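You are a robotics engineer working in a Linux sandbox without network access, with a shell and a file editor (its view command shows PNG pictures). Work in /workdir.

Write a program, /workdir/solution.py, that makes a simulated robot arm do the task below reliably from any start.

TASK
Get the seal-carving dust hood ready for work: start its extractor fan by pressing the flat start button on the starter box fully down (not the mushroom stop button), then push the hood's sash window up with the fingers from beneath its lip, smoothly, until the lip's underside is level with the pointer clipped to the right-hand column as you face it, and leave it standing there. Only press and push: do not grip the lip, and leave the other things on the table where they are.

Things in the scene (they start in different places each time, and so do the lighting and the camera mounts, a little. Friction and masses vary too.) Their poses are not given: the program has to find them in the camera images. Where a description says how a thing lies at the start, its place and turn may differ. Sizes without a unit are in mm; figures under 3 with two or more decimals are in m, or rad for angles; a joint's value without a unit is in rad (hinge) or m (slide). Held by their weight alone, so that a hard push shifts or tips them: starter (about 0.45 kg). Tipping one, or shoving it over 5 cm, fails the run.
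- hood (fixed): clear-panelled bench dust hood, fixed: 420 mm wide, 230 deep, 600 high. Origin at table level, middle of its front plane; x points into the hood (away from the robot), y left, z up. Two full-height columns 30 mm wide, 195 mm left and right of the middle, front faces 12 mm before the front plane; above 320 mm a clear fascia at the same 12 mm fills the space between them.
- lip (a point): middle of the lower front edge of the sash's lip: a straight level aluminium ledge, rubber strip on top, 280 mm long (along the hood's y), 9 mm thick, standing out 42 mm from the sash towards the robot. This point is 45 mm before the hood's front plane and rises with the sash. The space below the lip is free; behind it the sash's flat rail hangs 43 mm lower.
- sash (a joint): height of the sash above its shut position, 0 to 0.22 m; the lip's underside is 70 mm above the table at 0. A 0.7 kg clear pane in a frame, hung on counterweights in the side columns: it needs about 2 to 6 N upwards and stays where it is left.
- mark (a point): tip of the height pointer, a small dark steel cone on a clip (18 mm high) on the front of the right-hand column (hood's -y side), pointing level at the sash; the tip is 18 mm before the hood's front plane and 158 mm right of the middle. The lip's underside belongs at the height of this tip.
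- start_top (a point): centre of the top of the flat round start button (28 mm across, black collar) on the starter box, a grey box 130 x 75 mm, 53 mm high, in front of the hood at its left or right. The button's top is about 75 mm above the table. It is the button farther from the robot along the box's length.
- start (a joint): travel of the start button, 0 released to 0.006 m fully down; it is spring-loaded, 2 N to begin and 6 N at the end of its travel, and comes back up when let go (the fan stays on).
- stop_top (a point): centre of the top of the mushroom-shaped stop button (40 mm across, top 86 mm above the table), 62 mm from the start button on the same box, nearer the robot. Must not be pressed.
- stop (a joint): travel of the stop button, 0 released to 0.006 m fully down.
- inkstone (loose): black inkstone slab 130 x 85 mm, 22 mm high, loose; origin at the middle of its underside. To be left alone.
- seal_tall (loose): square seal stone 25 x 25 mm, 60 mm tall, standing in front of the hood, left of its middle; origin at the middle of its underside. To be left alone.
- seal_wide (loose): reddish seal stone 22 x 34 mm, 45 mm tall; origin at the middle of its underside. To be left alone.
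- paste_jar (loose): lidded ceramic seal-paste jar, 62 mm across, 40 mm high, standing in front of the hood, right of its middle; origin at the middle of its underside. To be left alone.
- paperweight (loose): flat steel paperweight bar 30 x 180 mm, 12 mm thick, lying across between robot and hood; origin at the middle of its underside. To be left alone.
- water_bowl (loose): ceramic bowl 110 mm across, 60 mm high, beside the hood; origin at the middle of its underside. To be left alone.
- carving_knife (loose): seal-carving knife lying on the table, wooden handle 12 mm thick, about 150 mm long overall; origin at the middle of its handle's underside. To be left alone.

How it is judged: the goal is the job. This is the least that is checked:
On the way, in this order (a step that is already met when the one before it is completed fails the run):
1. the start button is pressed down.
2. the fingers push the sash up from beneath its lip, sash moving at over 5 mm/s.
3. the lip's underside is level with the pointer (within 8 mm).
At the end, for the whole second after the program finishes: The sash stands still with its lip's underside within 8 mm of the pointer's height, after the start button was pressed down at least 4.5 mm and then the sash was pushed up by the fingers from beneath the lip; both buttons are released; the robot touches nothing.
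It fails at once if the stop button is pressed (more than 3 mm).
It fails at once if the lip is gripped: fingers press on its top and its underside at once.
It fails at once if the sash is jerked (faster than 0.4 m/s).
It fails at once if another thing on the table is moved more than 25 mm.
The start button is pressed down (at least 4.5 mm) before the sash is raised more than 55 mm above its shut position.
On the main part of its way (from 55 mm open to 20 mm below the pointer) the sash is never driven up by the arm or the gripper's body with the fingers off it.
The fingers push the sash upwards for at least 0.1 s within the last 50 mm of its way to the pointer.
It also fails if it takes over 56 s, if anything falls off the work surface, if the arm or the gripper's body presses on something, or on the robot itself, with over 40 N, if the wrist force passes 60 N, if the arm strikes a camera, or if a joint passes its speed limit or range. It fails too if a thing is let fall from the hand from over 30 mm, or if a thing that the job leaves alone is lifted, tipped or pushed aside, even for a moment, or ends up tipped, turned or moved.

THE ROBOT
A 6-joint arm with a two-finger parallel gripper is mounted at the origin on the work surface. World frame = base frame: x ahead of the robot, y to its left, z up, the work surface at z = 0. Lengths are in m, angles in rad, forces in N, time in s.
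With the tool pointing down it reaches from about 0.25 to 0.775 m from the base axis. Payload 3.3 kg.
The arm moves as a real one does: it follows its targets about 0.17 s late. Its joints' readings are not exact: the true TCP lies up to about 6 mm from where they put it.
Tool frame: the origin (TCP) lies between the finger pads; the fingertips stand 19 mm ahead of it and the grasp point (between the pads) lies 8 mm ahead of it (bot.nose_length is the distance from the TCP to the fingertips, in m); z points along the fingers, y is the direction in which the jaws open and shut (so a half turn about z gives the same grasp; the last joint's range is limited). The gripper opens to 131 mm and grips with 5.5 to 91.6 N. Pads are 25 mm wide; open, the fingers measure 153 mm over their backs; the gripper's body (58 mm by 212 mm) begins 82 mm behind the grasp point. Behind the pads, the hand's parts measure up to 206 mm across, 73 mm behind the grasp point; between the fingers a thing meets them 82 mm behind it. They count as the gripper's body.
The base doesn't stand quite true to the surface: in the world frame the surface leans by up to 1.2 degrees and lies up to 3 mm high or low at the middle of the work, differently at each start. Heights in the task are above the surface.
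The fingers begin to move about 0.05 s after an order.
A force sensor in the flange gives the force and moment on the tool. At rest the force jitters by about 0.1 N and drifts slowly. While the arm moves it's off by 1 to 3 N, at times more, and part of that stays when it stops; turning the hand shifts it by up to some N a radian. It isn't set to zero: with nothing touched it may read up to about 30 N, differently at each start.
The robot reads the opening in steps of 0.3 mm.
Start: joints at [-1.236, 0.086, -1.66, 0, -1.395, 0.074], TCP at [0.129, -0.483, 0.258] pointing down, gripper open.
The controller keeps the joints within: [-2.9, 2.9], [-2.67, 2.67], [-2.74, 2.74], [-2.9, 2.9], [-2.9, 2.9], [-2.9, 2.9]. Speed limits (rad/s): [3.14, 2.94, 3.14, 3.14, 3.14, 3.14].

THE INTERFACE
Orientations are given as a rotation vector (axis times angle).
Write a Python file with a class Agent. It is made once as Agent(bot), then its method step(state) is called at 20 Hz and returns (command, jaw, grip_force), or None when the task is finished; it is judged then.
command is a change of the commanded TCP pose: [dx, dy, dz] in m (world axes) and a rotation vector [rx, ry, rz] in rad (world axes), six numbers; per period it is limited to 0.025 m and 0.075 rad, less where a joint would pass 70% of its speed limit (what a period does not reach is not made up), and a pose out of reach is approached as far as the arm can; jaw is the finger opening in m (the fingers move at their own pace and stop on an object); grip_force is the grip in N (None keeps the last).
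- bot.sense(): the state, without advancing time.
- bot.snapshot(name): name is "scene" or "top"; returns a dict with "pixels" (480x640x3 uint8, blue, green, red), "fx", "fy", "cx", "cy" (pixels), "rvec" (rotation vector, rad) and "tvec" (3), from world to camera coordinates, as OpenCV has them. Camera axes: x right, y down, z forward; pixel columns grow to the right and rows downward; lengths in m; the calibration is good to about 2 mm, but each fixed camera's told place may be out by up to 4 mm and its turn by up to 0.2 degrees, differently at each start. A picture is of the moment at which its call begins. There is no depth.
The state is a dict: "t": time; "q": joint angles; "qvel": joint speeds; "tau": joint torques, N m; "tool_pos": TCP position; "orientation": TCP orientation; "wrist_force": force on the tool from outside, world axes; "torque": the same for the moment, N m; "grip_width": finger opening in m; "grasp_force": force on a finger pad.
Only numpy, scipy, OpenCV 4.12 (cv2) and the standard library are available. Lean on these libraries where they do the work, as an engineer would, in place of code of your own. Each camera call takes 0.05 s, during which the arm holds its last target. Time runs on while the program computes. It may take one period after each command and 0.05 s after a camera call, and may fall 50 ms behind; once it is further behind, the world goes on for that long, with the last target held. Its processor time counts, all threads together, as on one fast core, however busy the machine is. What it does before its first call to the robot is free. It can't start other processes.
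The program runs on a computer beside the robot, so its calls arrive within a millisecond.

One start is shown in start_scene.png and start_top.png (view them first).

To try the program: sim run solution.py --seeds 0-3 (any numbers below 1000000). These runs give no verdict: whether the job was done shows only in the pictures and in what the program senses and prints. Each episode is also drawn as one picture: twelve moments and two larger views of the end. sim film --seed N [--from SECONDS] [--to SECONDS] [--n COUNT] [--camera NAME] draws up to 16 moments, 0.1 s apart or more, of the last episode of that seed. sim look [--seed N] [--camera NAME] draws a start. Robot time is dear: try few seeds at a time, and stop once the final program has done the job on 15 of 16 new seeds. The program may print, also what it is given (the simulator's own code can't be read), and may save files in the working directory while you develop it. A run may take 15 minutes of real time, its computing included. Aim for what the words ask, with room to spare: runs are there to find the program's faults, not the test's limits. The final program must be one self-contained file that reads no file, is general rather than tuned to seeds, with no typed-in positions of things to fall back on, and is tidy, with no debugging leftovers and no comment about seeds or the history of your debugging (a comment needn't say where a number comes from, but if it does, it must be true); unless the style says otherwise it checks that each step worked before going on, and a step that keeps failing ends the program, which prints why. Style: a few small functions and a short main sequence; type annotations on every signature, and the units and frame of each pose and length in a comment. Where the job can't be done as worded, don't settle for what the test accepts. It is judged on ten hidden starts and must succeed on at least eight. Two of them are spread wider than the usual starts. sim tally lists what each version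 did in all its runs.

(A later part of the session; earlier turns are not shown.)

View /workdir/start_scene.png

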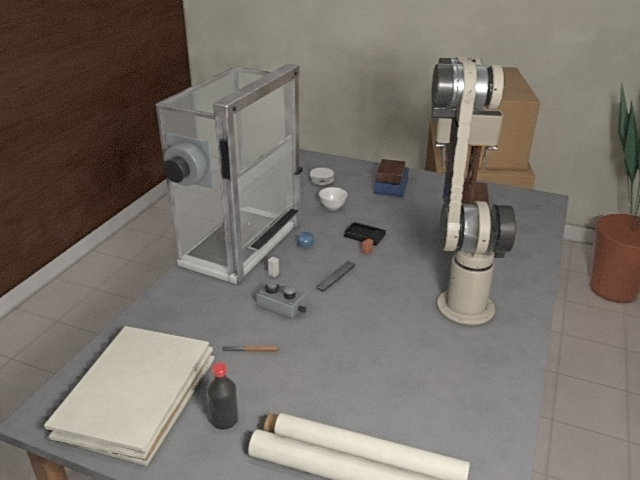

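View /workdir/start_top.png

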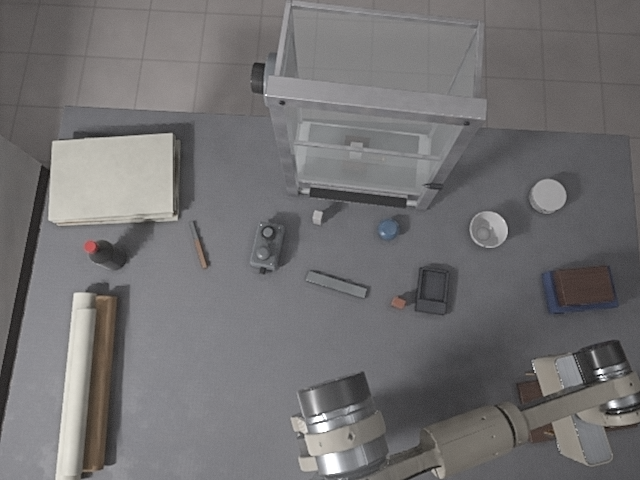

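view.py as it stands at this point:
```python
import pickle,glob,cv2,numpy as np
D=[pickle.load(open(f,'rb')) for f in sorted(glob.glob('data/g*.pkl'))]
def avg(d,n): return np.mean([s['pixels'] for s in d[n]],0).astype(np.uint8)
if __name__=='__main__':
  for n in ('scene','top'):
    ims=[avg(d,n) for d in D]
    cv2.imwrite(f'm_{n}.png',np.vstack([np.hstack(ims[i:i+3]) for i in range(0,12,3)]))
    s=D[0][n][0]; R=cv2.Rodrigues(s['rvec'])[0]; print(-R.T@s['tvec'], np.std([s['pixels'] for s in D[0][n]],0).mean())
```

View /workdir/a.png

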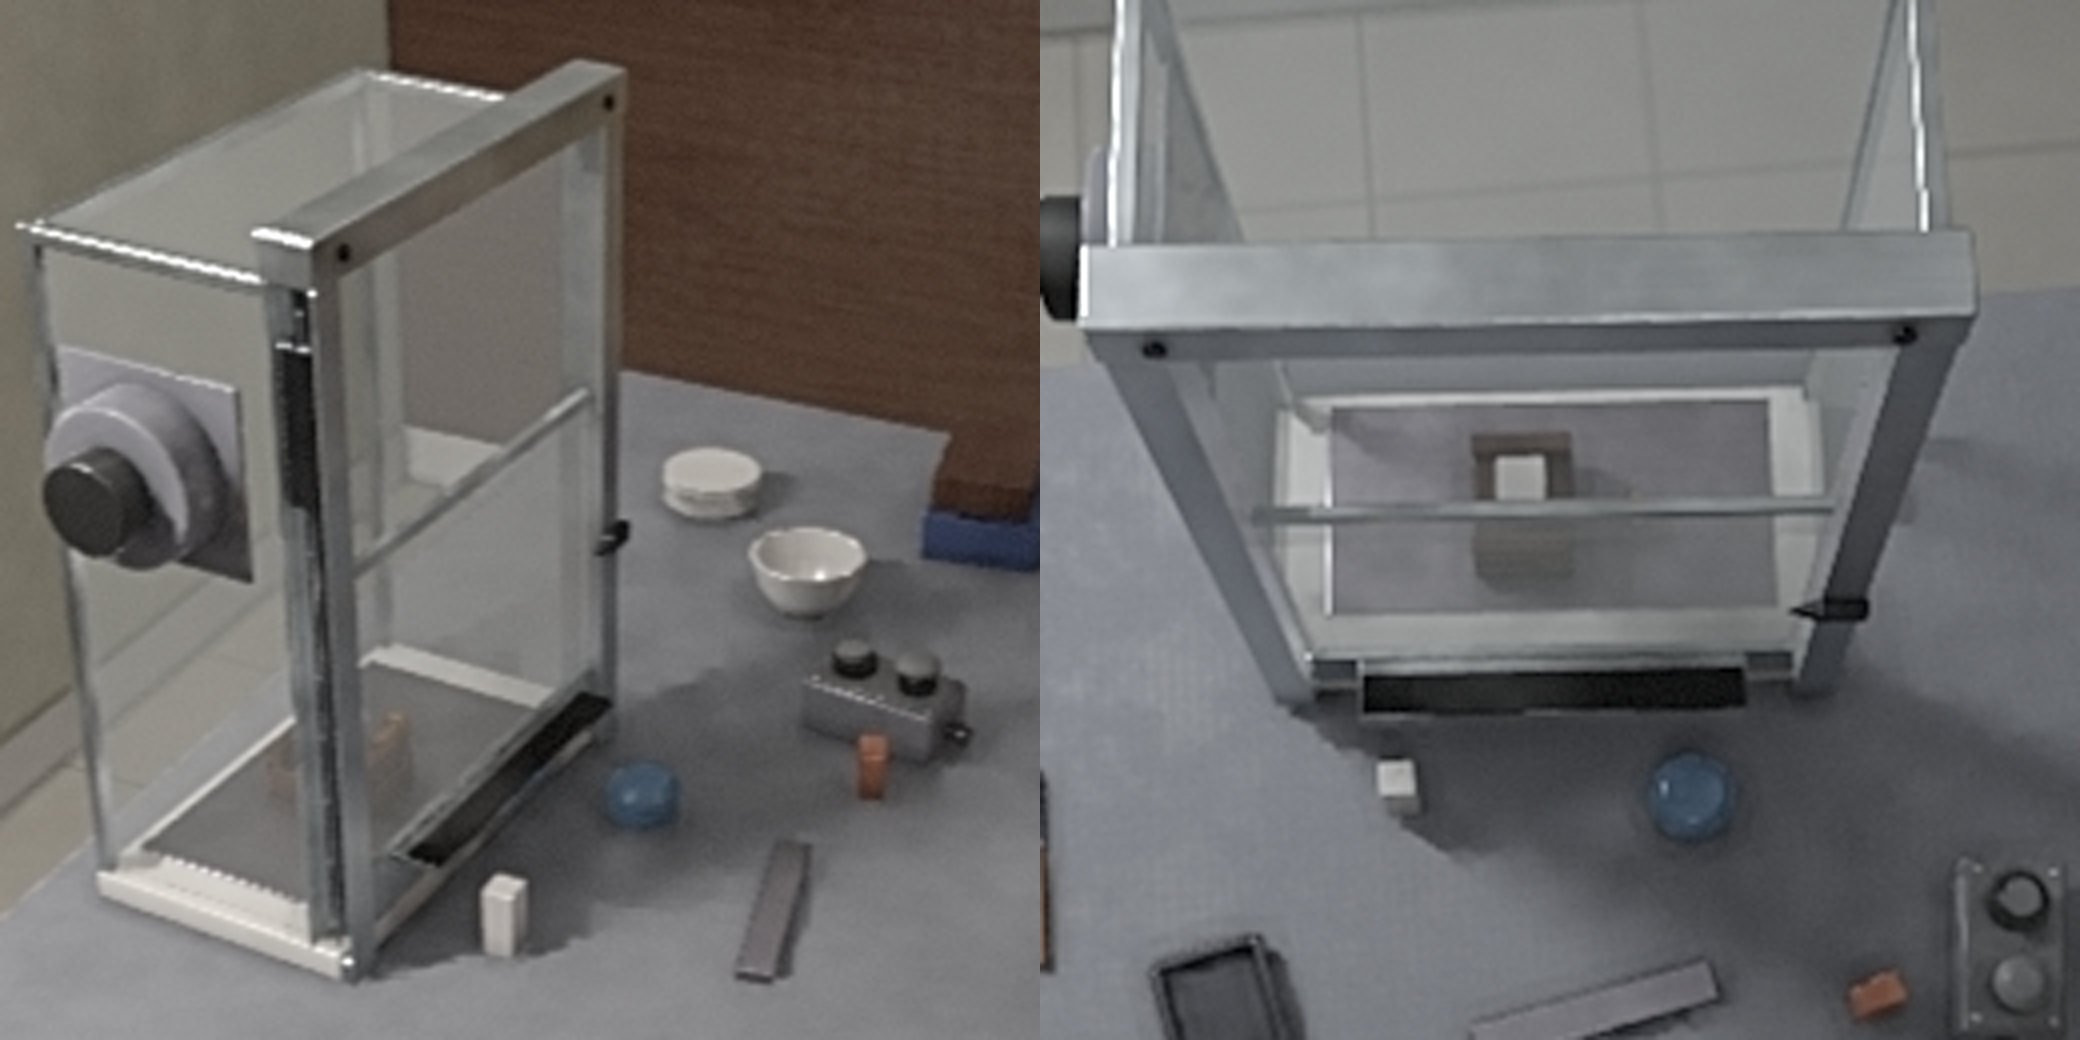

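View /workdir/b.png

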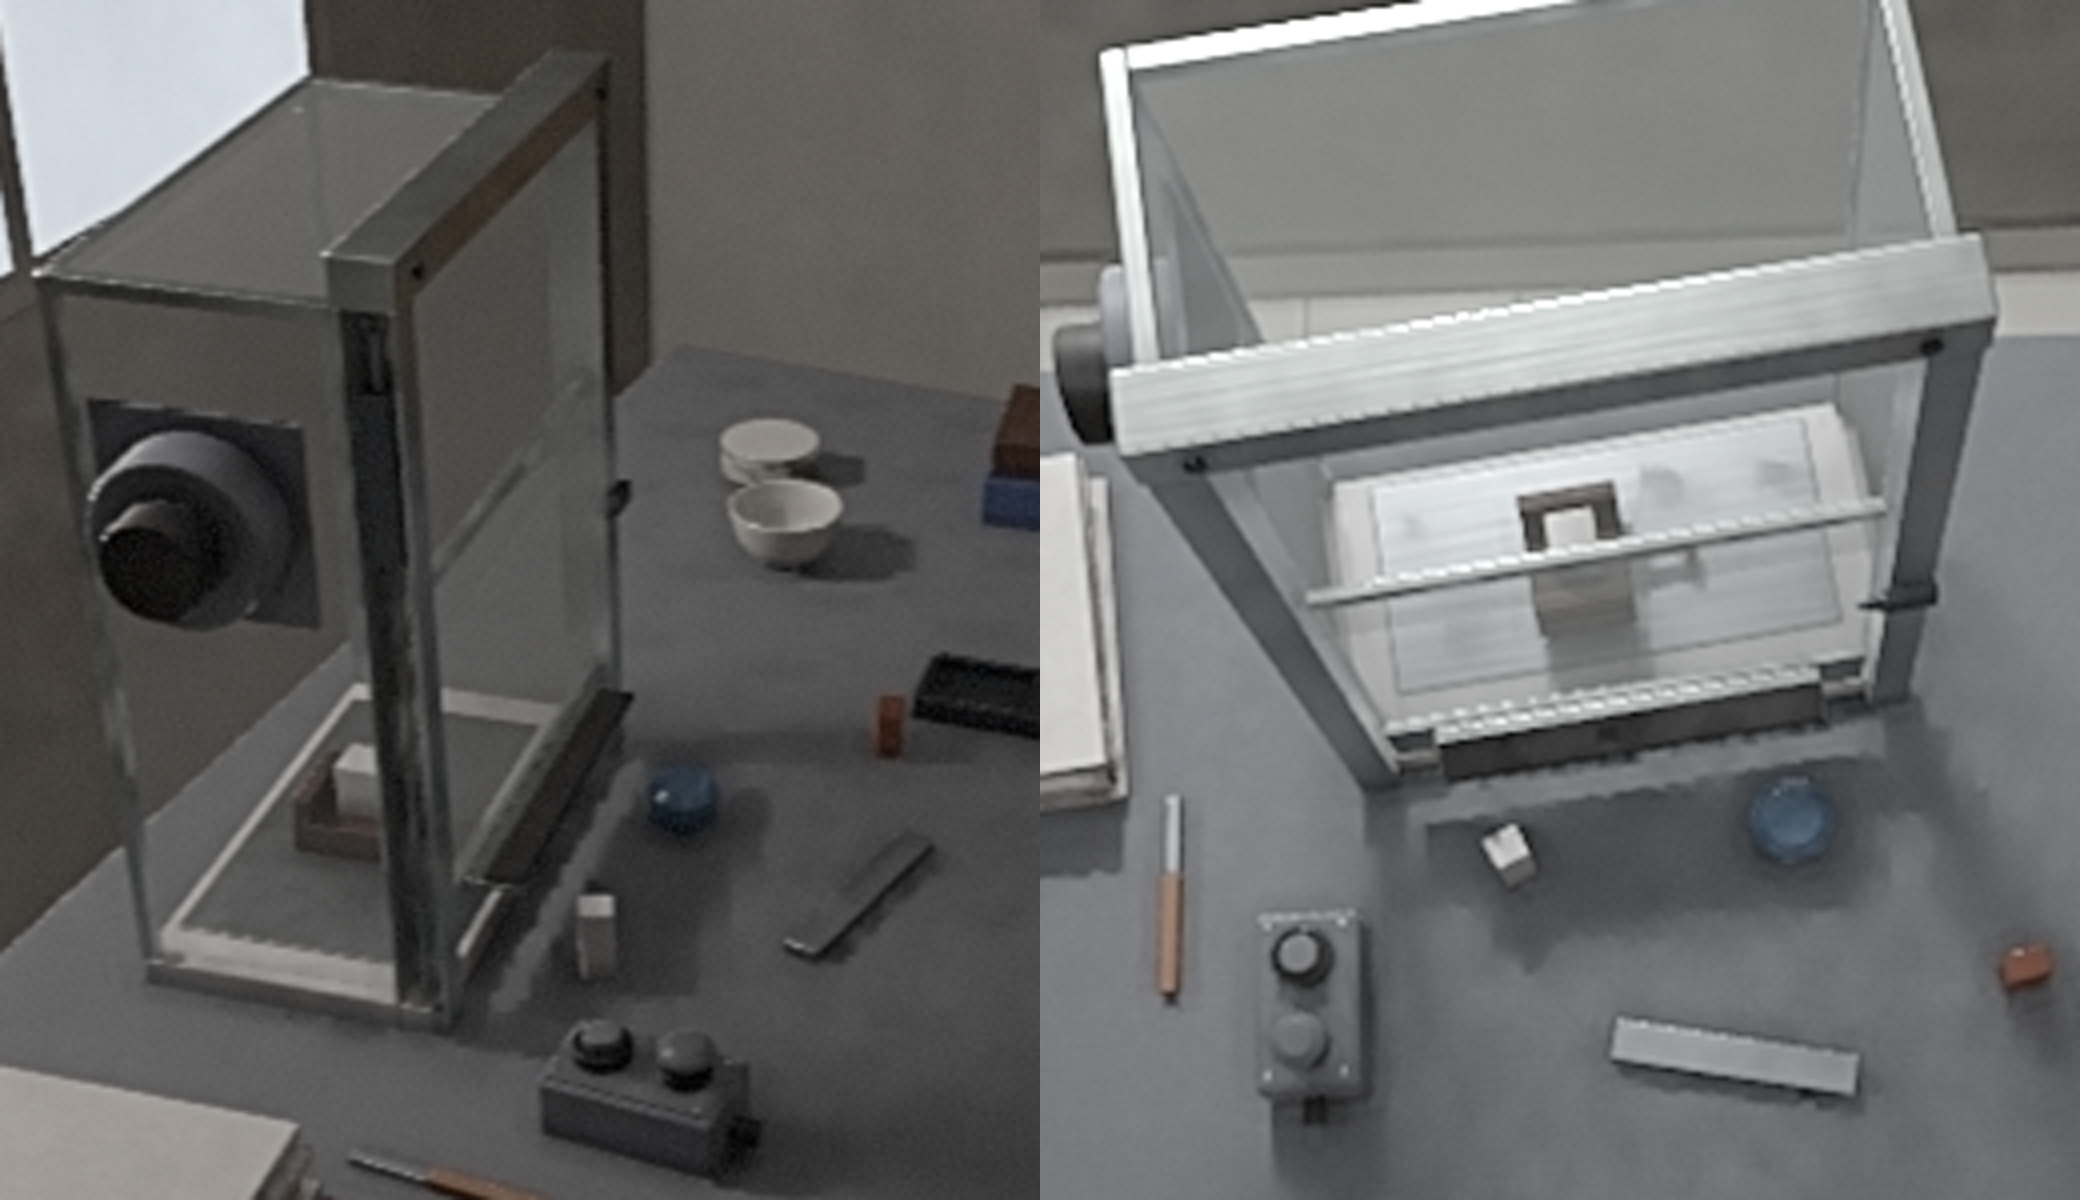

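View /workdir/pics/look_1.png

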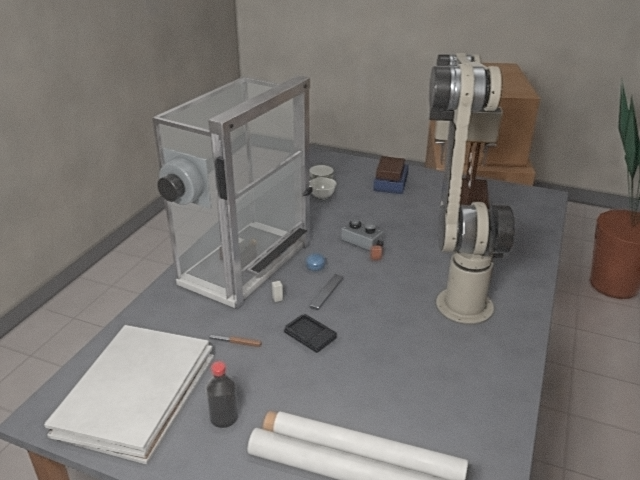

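```bash
cd /workdir; cat > tri.py <<'E'
from view import *
def P(s):
    R=cv2.Rodrigues(s['rvec'])[0];K=np.array([[s['fx'],0,s['cx']],[0,s['fy'],s['cy']],[0,0,1]]);return K@np.c_[R,s['tvec']]
def tri(i,a,b,oa,ob):
    a=(np.array(a)+.5)/4-.5+oa;b=(np.array(b)-[1040,0]+.5)/4-.5+ob
    A,B=P(D[i]['scene'][0]),P(D[i]['top'][0])
    X=cv2.triangulatePoints(A,B,a,b)[:,0];X/=X[3]
    e=lambda M,p:((M@X)[:2]/(M@X)[2]-p).round(1)
    return X[:3],e(A,a),e(B,b)
pts={'scrL':((343,253),(1155,349)),'scrR':((608,102),(1905,335)),'hdrFL':((314,240),(1083,320)),'hdrFR':((626,68),(1978,312)),'hdrBL':((254,232),(1083,247)),'hdrBR':((574,60),(1970,231)),
'stFL':((440,864),(1364,712)),'stFR':((612,704),(1746,706)),'stBL':((408,857),(1364,673)),'stBR':((585,695),(1744,667)),'tip':((597,552),(1790,611)),'footL':((372,975),(1283,705)),'start':((853,653),(2022,893)),'stop':((918,665),(2020,982)),'seal':((505,882),(1396,775)),'jar':((643,785),(1692,790))}
X={k:tri(3,*v,(150,60),(190,30)) for k,v in pts.items()}
ey=X['hdrFL'][0]-X['hdrFR'][0];ey[2]=0;ey/=np.linalg.norm(ey);ex=np.cross(ey,[0,0,1]);o=(X['stFL'][0]+X['stFR'][0])/2+.045*ex;o[2]=0
for k,v in X.items(): print(k,v[0].round(4),(np.array([ex,ey,[0,0,1]])@(v[0]-o)*1000).round(1),v[1:])
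E
python3 tri.py
cat > mv.py <<'E'
import pickle, time, numpy as np, cv2
from scipy.spatial.transform import Rotation as Ro
def ori(az,pitch):
    z=np.array([np.cos(az)*np.cos(pitch),np.sin(az)*np.cos(pitch),-np.sin(pitch)]);y=np.array([np.sin(az),-np.cos(az),0])*SG
    return Ro.from_matrix(np.c_[np.cross(y,z),y,z])
SG=1
class Agent:
    def __init__(s, bot):
        s.bot=bot; st=bot.sense(); s.p=st['tool_pos'].copy(); s.R=Ro.from_rotvec(st['orientation']); s.log=[]; s.sn=[]; s.g=s.run()
        print(s.R.as_matrix().round(2))
    def go(s,p,R,T):
        n=int(T*20);p0=s.p.copy();R0=s.R;w=(R*R0.inv()).as_rotvec()
        for i in range(1,n+1):
            u=i/n;u=u*u*(3-2*u);pp=p0+u*(np.array(p)-p0);RR=Ro.from_rotvec(w*u)*R0
            c=np.r_[pp-s.p,(RR*s.R.inv()).as_rotvec()];s.p=pp;s.R=RR
            yield c
        for i in range(10): yield np.zeros(6)
        st=s.bot.sense();print(st['t'],st['q'].round(3),(st['tool_pos']-s.p).round(4),(Ro.from_rotvec(st['orientation'])*s.R.inv()).as_rotvec().round(3),st['wrist_force'].round(1),st['grip_width'])
        s.sn.append((st,s.bot.snapshot('scene'),s.bot.snapshot('top')))
    def run(s):
        global SG
        if s.R.as_matrix()[:,1]@np.array([np.sin(-1.31),-np.cos(-1.31),0])<0: SG=-1
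        print('SG',SG)
        yield from s.go([.3,-.3,.26],ori(-np.pi/4,np.pi/2),2)
        yield from s.go([.42,0,.26],ori(0,np.pi/2),2)
        yield from s.go([.50,0,.2],ori(0,np.radians(50)),2)
        yield from s.go([.52,0,.14],ori(0,np.radians(25)),2)
        yield from s.go([.52,0,.28],ori(0,np.radians(25)),3)
        yield from s.go([.52,0,.28],ori(0,0),2)
        pickle.dump((s.log,s.sn),open('mv.pkl','wb'))
    def step(s,st):
        s.log.append((st,s.p.copy()))
        c=next(s.g,None)
        return None if c is None else (c,0.,20.)
E
sim run mv.py --seeds 0
```

```text
scrL [0.6499 0.2028 0.5779] [-15.7 173.7 577.9] (array([0.5, 0.3]), array([-0.4, -1.1]))
scrR [ 0.6264 -0.1561  0.5725] [ -14.5 -186.   572.5] (array([0.8, 0.3]), array([-0.7, -1.8]))
hdrFL [0.6551 0.2313 0.597 ] [-12.4 202.4 597. ] (array([-0.1, -0.1]), array([0.1, 0.2]))
hdrFR [ 0.6263 -0.1884  0.5894] [ -12.4 -218.3  589.4] (array([0.7, 0.3]), array([-0.7, -1.8]))
hdrBL [0.6975 0.2317 0.5942] [ 29.9 205.7 594.2] (array([0.5, 0.3]), array([-0.4, -1. ]))
hdrBR [ 0.6703 -0.1901  0.5885] [  31.6 -216.9  588.5] (array([1. , 0.5]), array([-0.9, -2.4]))
stFL [0.6178 0.1684 0.078 ] [-45.2 137.1  78. ] (array([0.3, 0.1]), array([-0.1, -0.4]))
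stFR [ 0.5996 -0.1052  0.0701] [ -44.8 -137.1   70.1] (array([0.3, 0.1]), array([-0.2, -0.5]))
stBL [0.6473 0.1667 0.0748] [-15.7 137.4  74.8] (array([0.1, 0. ]), array([-0. , -0.1]))
stBR [ 0.6269 -0.1071  0.0712] [ -17.3 -137.1   71.2] (array([-0., -0.]), array([0., 0.]))
tip [ 0.624  -0.1294  0.1987] [ -18.8 -159.6  198.7] (array([0.5, 0.2]), array([-0.4, -1. ]))
footL [0.6462 0.2351 0.0107] [-21.5 205.6  10.7] (array([-0.6, -0.3]), array([0.3, 1. ]))
start [ 0.4474 -0.2856  0.0608] [-184.3 -327.5   60.8] (array([0.4, 0.1]), array([-0.2, -0.7]))
stop [ 0.3831 -0.2733  0.0718] [-249.3 -319.6   71.8] (array([0.5, 0.1]), array([-0.3, -0.8]))
seal [0.5727 0.1498 0.0628] [-89.  115.5  62.8] (array([0.1, 0. ]), array([-0.1, -0.2]))
jar [ 0.5517 -0.0629  0.0271] [-95.4 -98.2  27.1] (array([0.2, 0.1]), array([-0.1, -0.3]))
seed 0: ran (17.9 s)
  peaks (forces smoothed over 0.04 s; joint_speed as a share of its limit): {'wrist_N': 1.09, 'joint_speed': 0.7}
  printed:
    [[ 0.26 -0.97 -0.  ]
     [-0.97 -0.26  0.  ]
     [-0.   -0.   -1.  ]]
    SG 1
    2.5 [-0.699 -0.11  -1.848  0.    -1.402  0.087] [-0.     -0.0003  0.0004] [-0.001 -0.001 -0.001] [ -3.6   5.4 -10.2] 0.000566
    5.1 [ 0.087 -0.122 -1.859  0.    -1.404  0.088] [-0.0003 -0.0004  0.0004] [ 0.    -0.    -0.001] [-10.   -0.9 -10. ] 0.000566
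    7.7 [ 0.125 -0.383 -2.387 -0.186 -0.449  0.264] [ 0.0002 -0.0002  0.0006] [ 0.    -0.001 -0.   ] [ -5.7  -0.5 -16.2] 0.000566
    10.3 [ 0.015 -0.457 -2.637 -0.127  0.073  0.134] [-0.0184 -0.0258  0.0575] [0.01 0.1  0.02] [ -3.2  -0.8 -17.5] 0.000566
    13.9 [-0.368 -0.695 -2.508 -2.315  0.465  2.175] [-0.0175 -0.0264  0.0551] [0.01  0.098 0.019] [ -4.4  -0.  -17.8] 0.000566
    16.5 [-0.003 -0.725 -2.677 -0.089  0.218  0.084] [-0.0152 -0.0321  0.0662] [-0.001  0.165  0.016] [  0.1  -0.4 -18.6] 0.000566
seed 0 drawn, picture: /workdir/pics/film_13_0.png
1 run
```

```bash
cd /workdir; cat > kin.py <<'E'
import pickle,numpy as np,cv2
from scipy.spatial.transform import Rotation as Ro
from scipy.optimize import least_squares
def fk(q,p):
    q=np.atleast_2d(q)
    r=lambda ax,a:Ro.from_rotvec(np.outer(a,ax))
    R1=r([0,0,1],q[:,0]);R2=R1*r([0,1,0],q[:,1]);R3=R2*r([0,-1,0],q[:,2]);R4=R3*r([0,0,1],q[:,3]);R5=R4*r([0,-1,0],q[:,4]);R6=R5*r([0,0,1],q[:,5])
    return R1.apply([p[0],p[1],p[2]])+R2.apply([p[3],0,p[4]])+R3.apply([p[5],0,p[6]])+R4.apply([0,p[7],0])+R5.apply([p[8],0,p[9]]),R6
if __name__=='__main__':
    log,sn=pickle.load(open('mv.pkl','rb'))
    q=np.array([l[0]['q'] for l in log]);X=np.array([l[0]['tool_pos'] for l in log]);O=Ro.from_rotvec([l[0]['orientation'] for l in log])
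    r=least_squares(lambda p:(fk(q,p)[0]-X).ravel(),np.ones(10)*.1);print(r.x.round(4),np.abs(r.fun).max())
    print((fk(q,r.x)[1].inv()*O).as_rotvec()[::40].round(3))
    for l in log[130:300:5]:print(round(l[0]['t'],2),l[0]['q'].round(2),(l[0]['tool_pos']-l[1]).round(3),l[0]['wrist_force'].round(1))
    cv2.imwrite('a.png',np.vstack([np.hstack([cv2.resize(s[k]['pixels'][60:360,200:520],None,fx=2,fy=2,interpolation=cv2.INTER_CUBIC) for s in (sn[1],sn[2],sn[3])]) for k in (1,2)]))
E
python3 kin.py
```

View /workdir/pics/film_13_0.png

View /workdir/a.png

```text
[ 0.      0.0135  0.279  -0.      0.3918 -0.      0.4722 -0.0504  0.
  0.3293] 4.440892098500626e-16
[[ 0.     0.     3.142]
 [ 0.    -0.     3.142]
 [-0.    -0.     3.142]
 [ 0.     0.     3.142]
 [ 0.    -0.     3.142]
 [ 0.    -0.    -3.142]
 [ 0.     0.    -3.142]
 [-0.     0.    -3.142]
 [ 0.    -0.    -3.142]]
6.7 [ 0.12 -0.35 -2.24 -0.09 -0.74  0.16] [-0.008 -0.     0.007] [ -6.5  -0.2 -14.2]
6.95 [ 0.12 -0.37 -2.32 -0.13 -0.58  0.21] [-0.005 -0.     0.005] [ -7.9  -0.9 -14.6]
7.2 [ 0.12 -0.38 -2.37 -0.17 -0.48  0.25] [-0.002 -0.     0.002] [ -6.4   0.4 -16. ]
7.45 [ 0.12 -0.38 -2.39 -0.18 -0.45  0.26] [ 0.    -0.     0.001] [ -6.1  -1.3 -16.3]
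7.7 [ 0.12 -0.38 -2.39 -0.19 -0.45  0.26] [ 0.    -0.     0.001] [ -5.7  -0.5 -16.2]
8.05 [ 0.12 -0.38 -2.39 -0.19 -0.44  0.27] [-0.    -0.     0.003] [ -5.5   0.1 -15.9]
8.3 [ 0.13 -0.39 -2.42 -0.23 -0.39  0.31] [-0.001 -0.     0.005] [ -6.1  -0.7 -15.3]
8.55 [ 0.13 -0.39 -2.48 -0.34 -0.28  0.42] [-0.002 -0.     0.007] [ -5.9  -0.3 -16.4]
8.8 [ 0.1  -0.39 -2.57 -0.71 -0.12  0.77] [-0.001 -0.001  0.013] [ -4.9  -0.2 -17.5]
9.05 [ 0.01 -0.39 -2.62 -1.22 -0.01  1.21] [-0.002 -0.004  0.026] [ -5.3  -0.9 -18. ]
9.3 [-0.03 -0.45 -2.65 -1.15  0.03  1.13] [-0.012 -0.011  0.047] [ -4.1  -0.6 -17.8]
9.55 [-0.02 -0.47 -2.66 -0.71  0.05  0.69] [-0.019 -0.022  0.058] [ -4.   -0.5 -17.2]
9.8 [ 0.01 -0.47 -2.65 -0.24  0.06  0.25] [-0.02  -0.026  0.058] [ -3.4  -0.5 -17.3]
10.05 [ 0.01 -0.46 -2.64 -0.13  0.07  0.14] [-0.02  -0.026  0.057] [ -4.3  -0.3 -17.5]
10.3 [ 0.02 -0.46 -2.64 -0.13  0.07  0.13] [-0.018 -0.026  0.058] [ -3.2  -0.8 -17.5]
10.65 [ 0.02 -0.46 -2.64 -0.13  0.07  0.14] [-0.018 -0.026  0.055] [ -3.2  -0.8 -17.3]
10.9 [ 0.02 -0.47 -2.64 -0.19  0.06  0.2 ] [-0.017 -0.024  0.052] [ -3.3  -0.6 -18.7]
11.15 [-0.01 -0.49 -2.65 -0.5   0.07  0.5 ] [-0.015 -0.024  0.053] [ -4.3  -0.6 -18.9]
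11.4 [-0.09 -0.51 -2.68 -1.03  0.12  0.98] [-0.015 -0.025  0.049] [ -3.5  -0.7 -18.4]
11.65 [-0.19 -0.55 -2.68 -1.48  0.19  1.37] [-0.016 -0.025  0.045] [ -3.5  -0.5 -17.8]
11.9 [-0.25 -0.58 -2.66 -1.76  0.24  1.63] [-0.017 -0.024  0.043] [ -2.4  -0.8 -18.3]
12.15 [-0.29 -0.62 -2.63 -1.95  0.3   1.81] [-0.017 -0.024  0.043] [ -2.5  -0.7 -18.5]
12.4 [-0.32 -0.64 -2.6  -2.09  0.35  1.94] [-0.017 -0.024  0.043] [ -4.5  -0.3 -18.9]
12.65 [-0.34 -0.66 -2.57 -2.18  0.39  2.04] [-0.017 -0.024  0.045] [ -3.3  -0.2 -17.9]
12.9 [-0.35 -0.68 -2.54 -2.25  0.42  2.1 ] [-0.017 -0.025  0.047] [ -3.8  -0.7 -18.2]
13.15 [-0.36 -0.69 -2.52 -2.29  0.45  2.15] [-0.017 -0.026  0.05 ] [ -3.   -0.5 -18.2]
13.4 [-0.37 -0.69 -2.51 -2.31  0.46  2.17] [-0.017 -0.026  0.054] [ -4.6  -0.3 -17.9]
13.65 [-0.37 -0.69 -2.51 -2.31  0.46  2.18] [-0.018 -0.026  0.055] [ -4.4  -0.1 -18.2]
13.9 [-0.37 -0.69 -2.51 -2.31  0.47  2.18] [-0.018 -0.026  0.055] [ -4.4  -0.  -17.8]
14.25 [-0.37 -0.7  -2.51 -2.31  0.47  2.17] [-0.017 -0.026  0.057] [ -3.6  -0.4 -17.6]
14.5 [-0.37 -0.71 -2.54 -2.22  0.43  2.09] [-0.017 -0.028  0.057] [ -3.2  -0.2 -17.6]
14.75 [-0.34 -0.73 -2.59 -2.04  0.37  1.91] [-0.017 -0.028  0.058] [ -2.9  -0.7 -18.6]
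15.0 [-0.27 -0.74 -2.65 -1.68  0.28  1.58] [-0.016 -0.027  0.06 ] [ -2.6  -0.4 -19.1]
15.25 [-0.15 -0.74 -2.68 -1.15  0.18  1.1 ] [-0.016 -0.029  0.063] [ -0.8  -0.2 -18.1]
```

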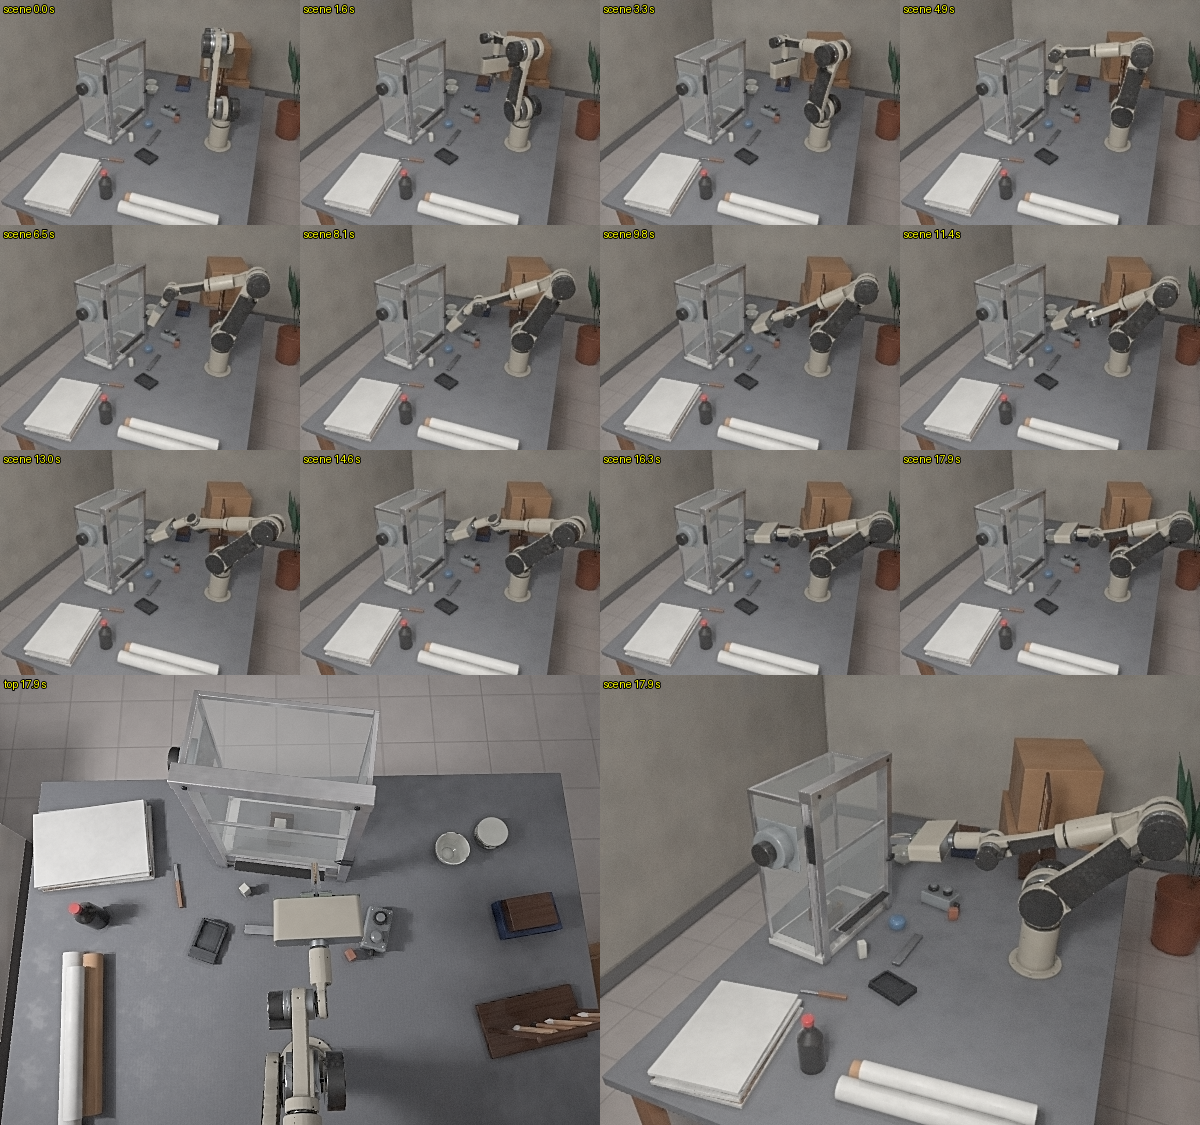

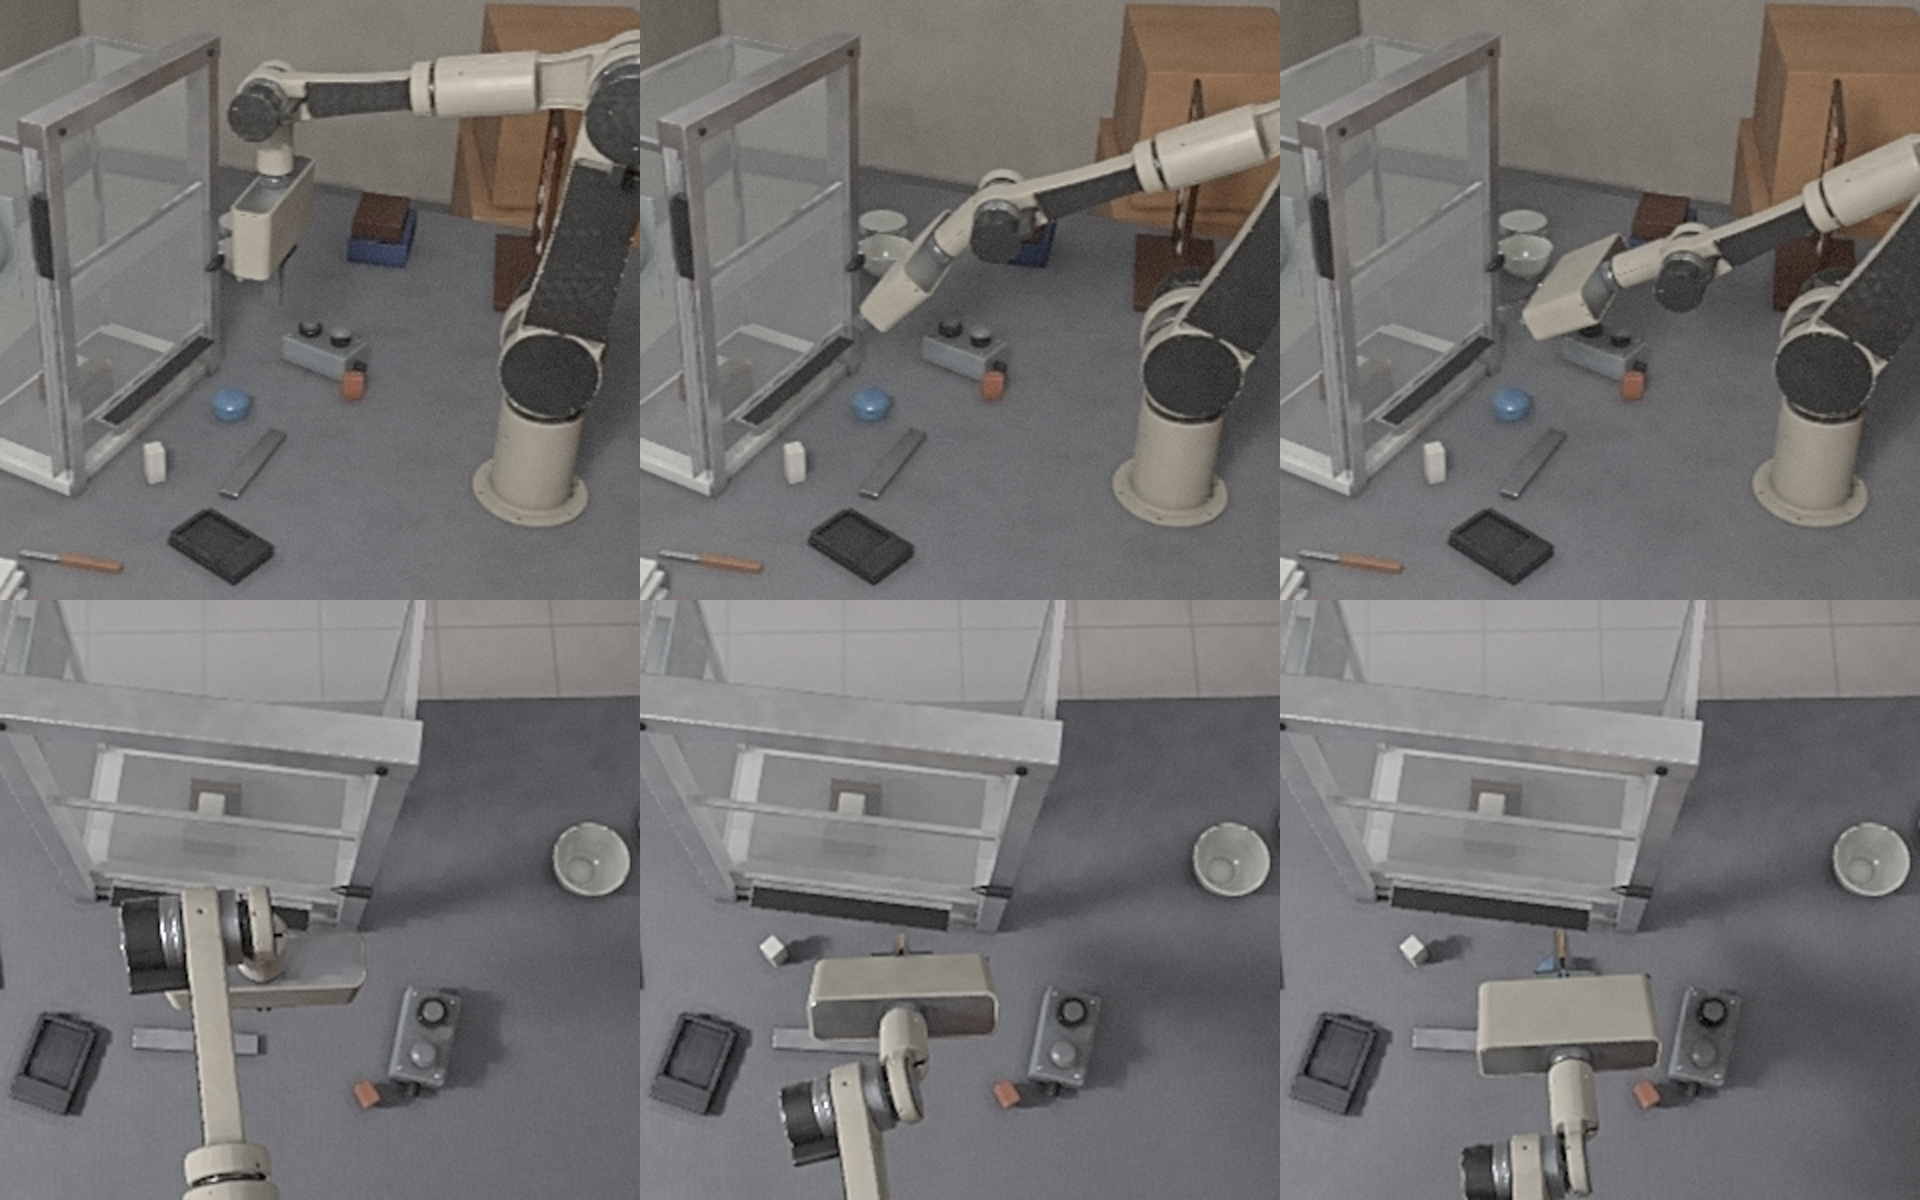

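```bash
cd /workdir; cat > per.py <<'E'
import cv2, numpy as np
from scipy import ndimage
from scipy.optimize import least_squares
from scipy.spatial.transform import Rotation as Rot
class View:
    def __init__(s, shots):
        a=shots[0]
        s.bgr=np.mean([x['pixels'] for x in shots],0).astype(np.float32)
        s.grey=np.log(cv2.cvtColor(s.bgr,cv2.COLOR_BGR2GRAY)+15)
        K=np.array([[a['fx'],0,a['cx']],[0,a['fy'],a['cy']],[0,0,1]])
        s.P=K@np.c_[cv2.Rodrigues(a['rvec'])[0],a['tvec']]
        s.shift=np.zeros(2)
    def project(s,p):
        h=p@s.P[:,:3].T+s.P[:,3]
        return h[...,:2]/h[...,2:]+s.shift
def sample(img,px,order=1):
    return ndimage.map_coordinates(img,[px[...,1],px[...,0]],order=order,mode='nearest')
def place(pose,p):
    return np.asarray(p)@Rot.from_euler('xyz',pose[3:6]).as_matrix().T+pose[:3]
def grid(*ax): return np.stack(np.meshgrid(*ax,indexing='ij'),-1)
def find_strip(top):
    st=.004
    g=grid(np.arange(.3,.95,st),np.arange(-.5,.5,st),[.08])[:,:,0]
    plan=sample(top.grey,top.project(g))
    t=grid(np.arange(-22,23)*st,np.arange(-42,43)*st)
    best=(-9,)
    for yaw in np.radians(np.arange(-30,31,1.5)):
        u=np.abs(t@[[np.cos(yaw),-np.sin(yaw)],[np.sin(yaw),np.cos(yaw)]])
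        ins=(u<[.014,.138]).all(-1); out=(u<[.028,.155]).all(-1)&~ins
        r=cv2.filter2D(plan,-1,(out/out.sum()-ins/ins.sum()).astype(np.float32))
        i=np.unravel_index(r.argmax(),r.shape)
        best=max(best,(r[i],*g[i][:2],yaw))
    s,x,y,yaw=best
    return s,np.array([x+.03*np.cos(yaw),y+.03*np.sin(yaw),0,0,0,yaw])
SCREWS=np.array([[-.014,.18,.582],[-.014,-.18,.582]])
def spots(v):
    return cv2.GaussianBlur(cv2.morphologyEx(v.grey,cv2.MORPH_BLACKHAT,np.ones((7,7))),(0,0),1)
def find_screws(views,pose):
    out=[]
    for v in views:
        px=v.project(place(pose,SCREWS)); o=[]
        sp=cv2.GaussianBlur(v.grey,(0,0),1.0)
        ring=np.zeros((9,9),np.uint8);cv2.circle(ring,(4,4),3,1)
        d=cv2.erode(sp,ring)-sp
        for p in px:
            g=grid(np.arange(-14,14,.25),np.arange(-14,14,.25))+p
            r=sample(d,g,3);i=np.unravel_index(r.argmax(),r.shape);o.append((*(g[i]-p),r[i]))
        out.append(o)
    return np.array(out)
E
cat > t1.py <<'E'
from view import *;from per import *
np.set_printoptions(suppress=True,linewidth=200)
for d in D:
    V=[View(d[n]) for n in('scene','top')]
    s,p=find_strip(V[1]);print(round(s,2),p[[0,1,5]].round(3),find_screws(V,p).round(2).ravel())
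E
python3 t1.py
```

```text
0.62 [0.63  0.112 0.131] [-0.75  4.    0.29 -1.    4.25  0.23  2.    0.25  0.18 -0.75 -0.25  0.17]
0.61 [ 0.622  0.067 -0.157] [9.   1.75 0.22 6.75 2.5  0.16 1.25 5.25 0.34 2.25 4.75 0.15]
0.51 [ 0.566 -0.035  0.026] [3.5  2.5  0.25 3.25 2.25 0.12 1.   6.5  0.36 1.   7.   0.25]
0.72 [ 0.65   0.03  -0.079] [ 1.    0.5   0.42 -1.    1.75  0.38  5.25  1.75  0.29  4.    1.25  0.25]
0.55 [ 0.574 -0.016 -0.131] [6.5  3.75 0.33 4.5  5.25 0.3  4.   3.5  0.25 3.5  3.   0.2 ]
0.54 [ 0.594  0.112 -0.131] [-1.5   2.75  0.15 -2.    1.25  0.16  1.25  0.5   0.32  0.25 -0.5   0.22]
0.56 [ 0.622 -0.037 -0.026] [-3.    0.5   0.32 -1.5   1.    0.18  1.25  0.25  0.22  0.25  2.    0.13]
0.82 [0.694 0.002 0.079] [ 4.    5.5   0.35  2.75  4.25  0.3  -1.    4.5   0.31 -2.75  3.75  0.31]
0.73 [0.586 0.046 0.079] [  1.     1.25   0.19 -14.    11.5    0.02   0.5    2.5    0.26  -0.75   1.25   0.26]
0.72 [ 0.702 -0.066 -0.079] [ 7.    1.5   0.16  7.    3.25  0.16  0.5   8.25  0.32  0.5  10.5   0.16]
0.48 [ 0.582  0.044 -0.131] [-0.25  4.75  0.26  1.    3.5   0.19 -1.5   4.    0.41 -3.    5.    0.25]
0.63 [ 0.662 -0.047 -0.105] [2.   1.5  0.07 1.5  2.   0.13 2.75 3.5  0.17 1.75 4.75 0.18]
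```

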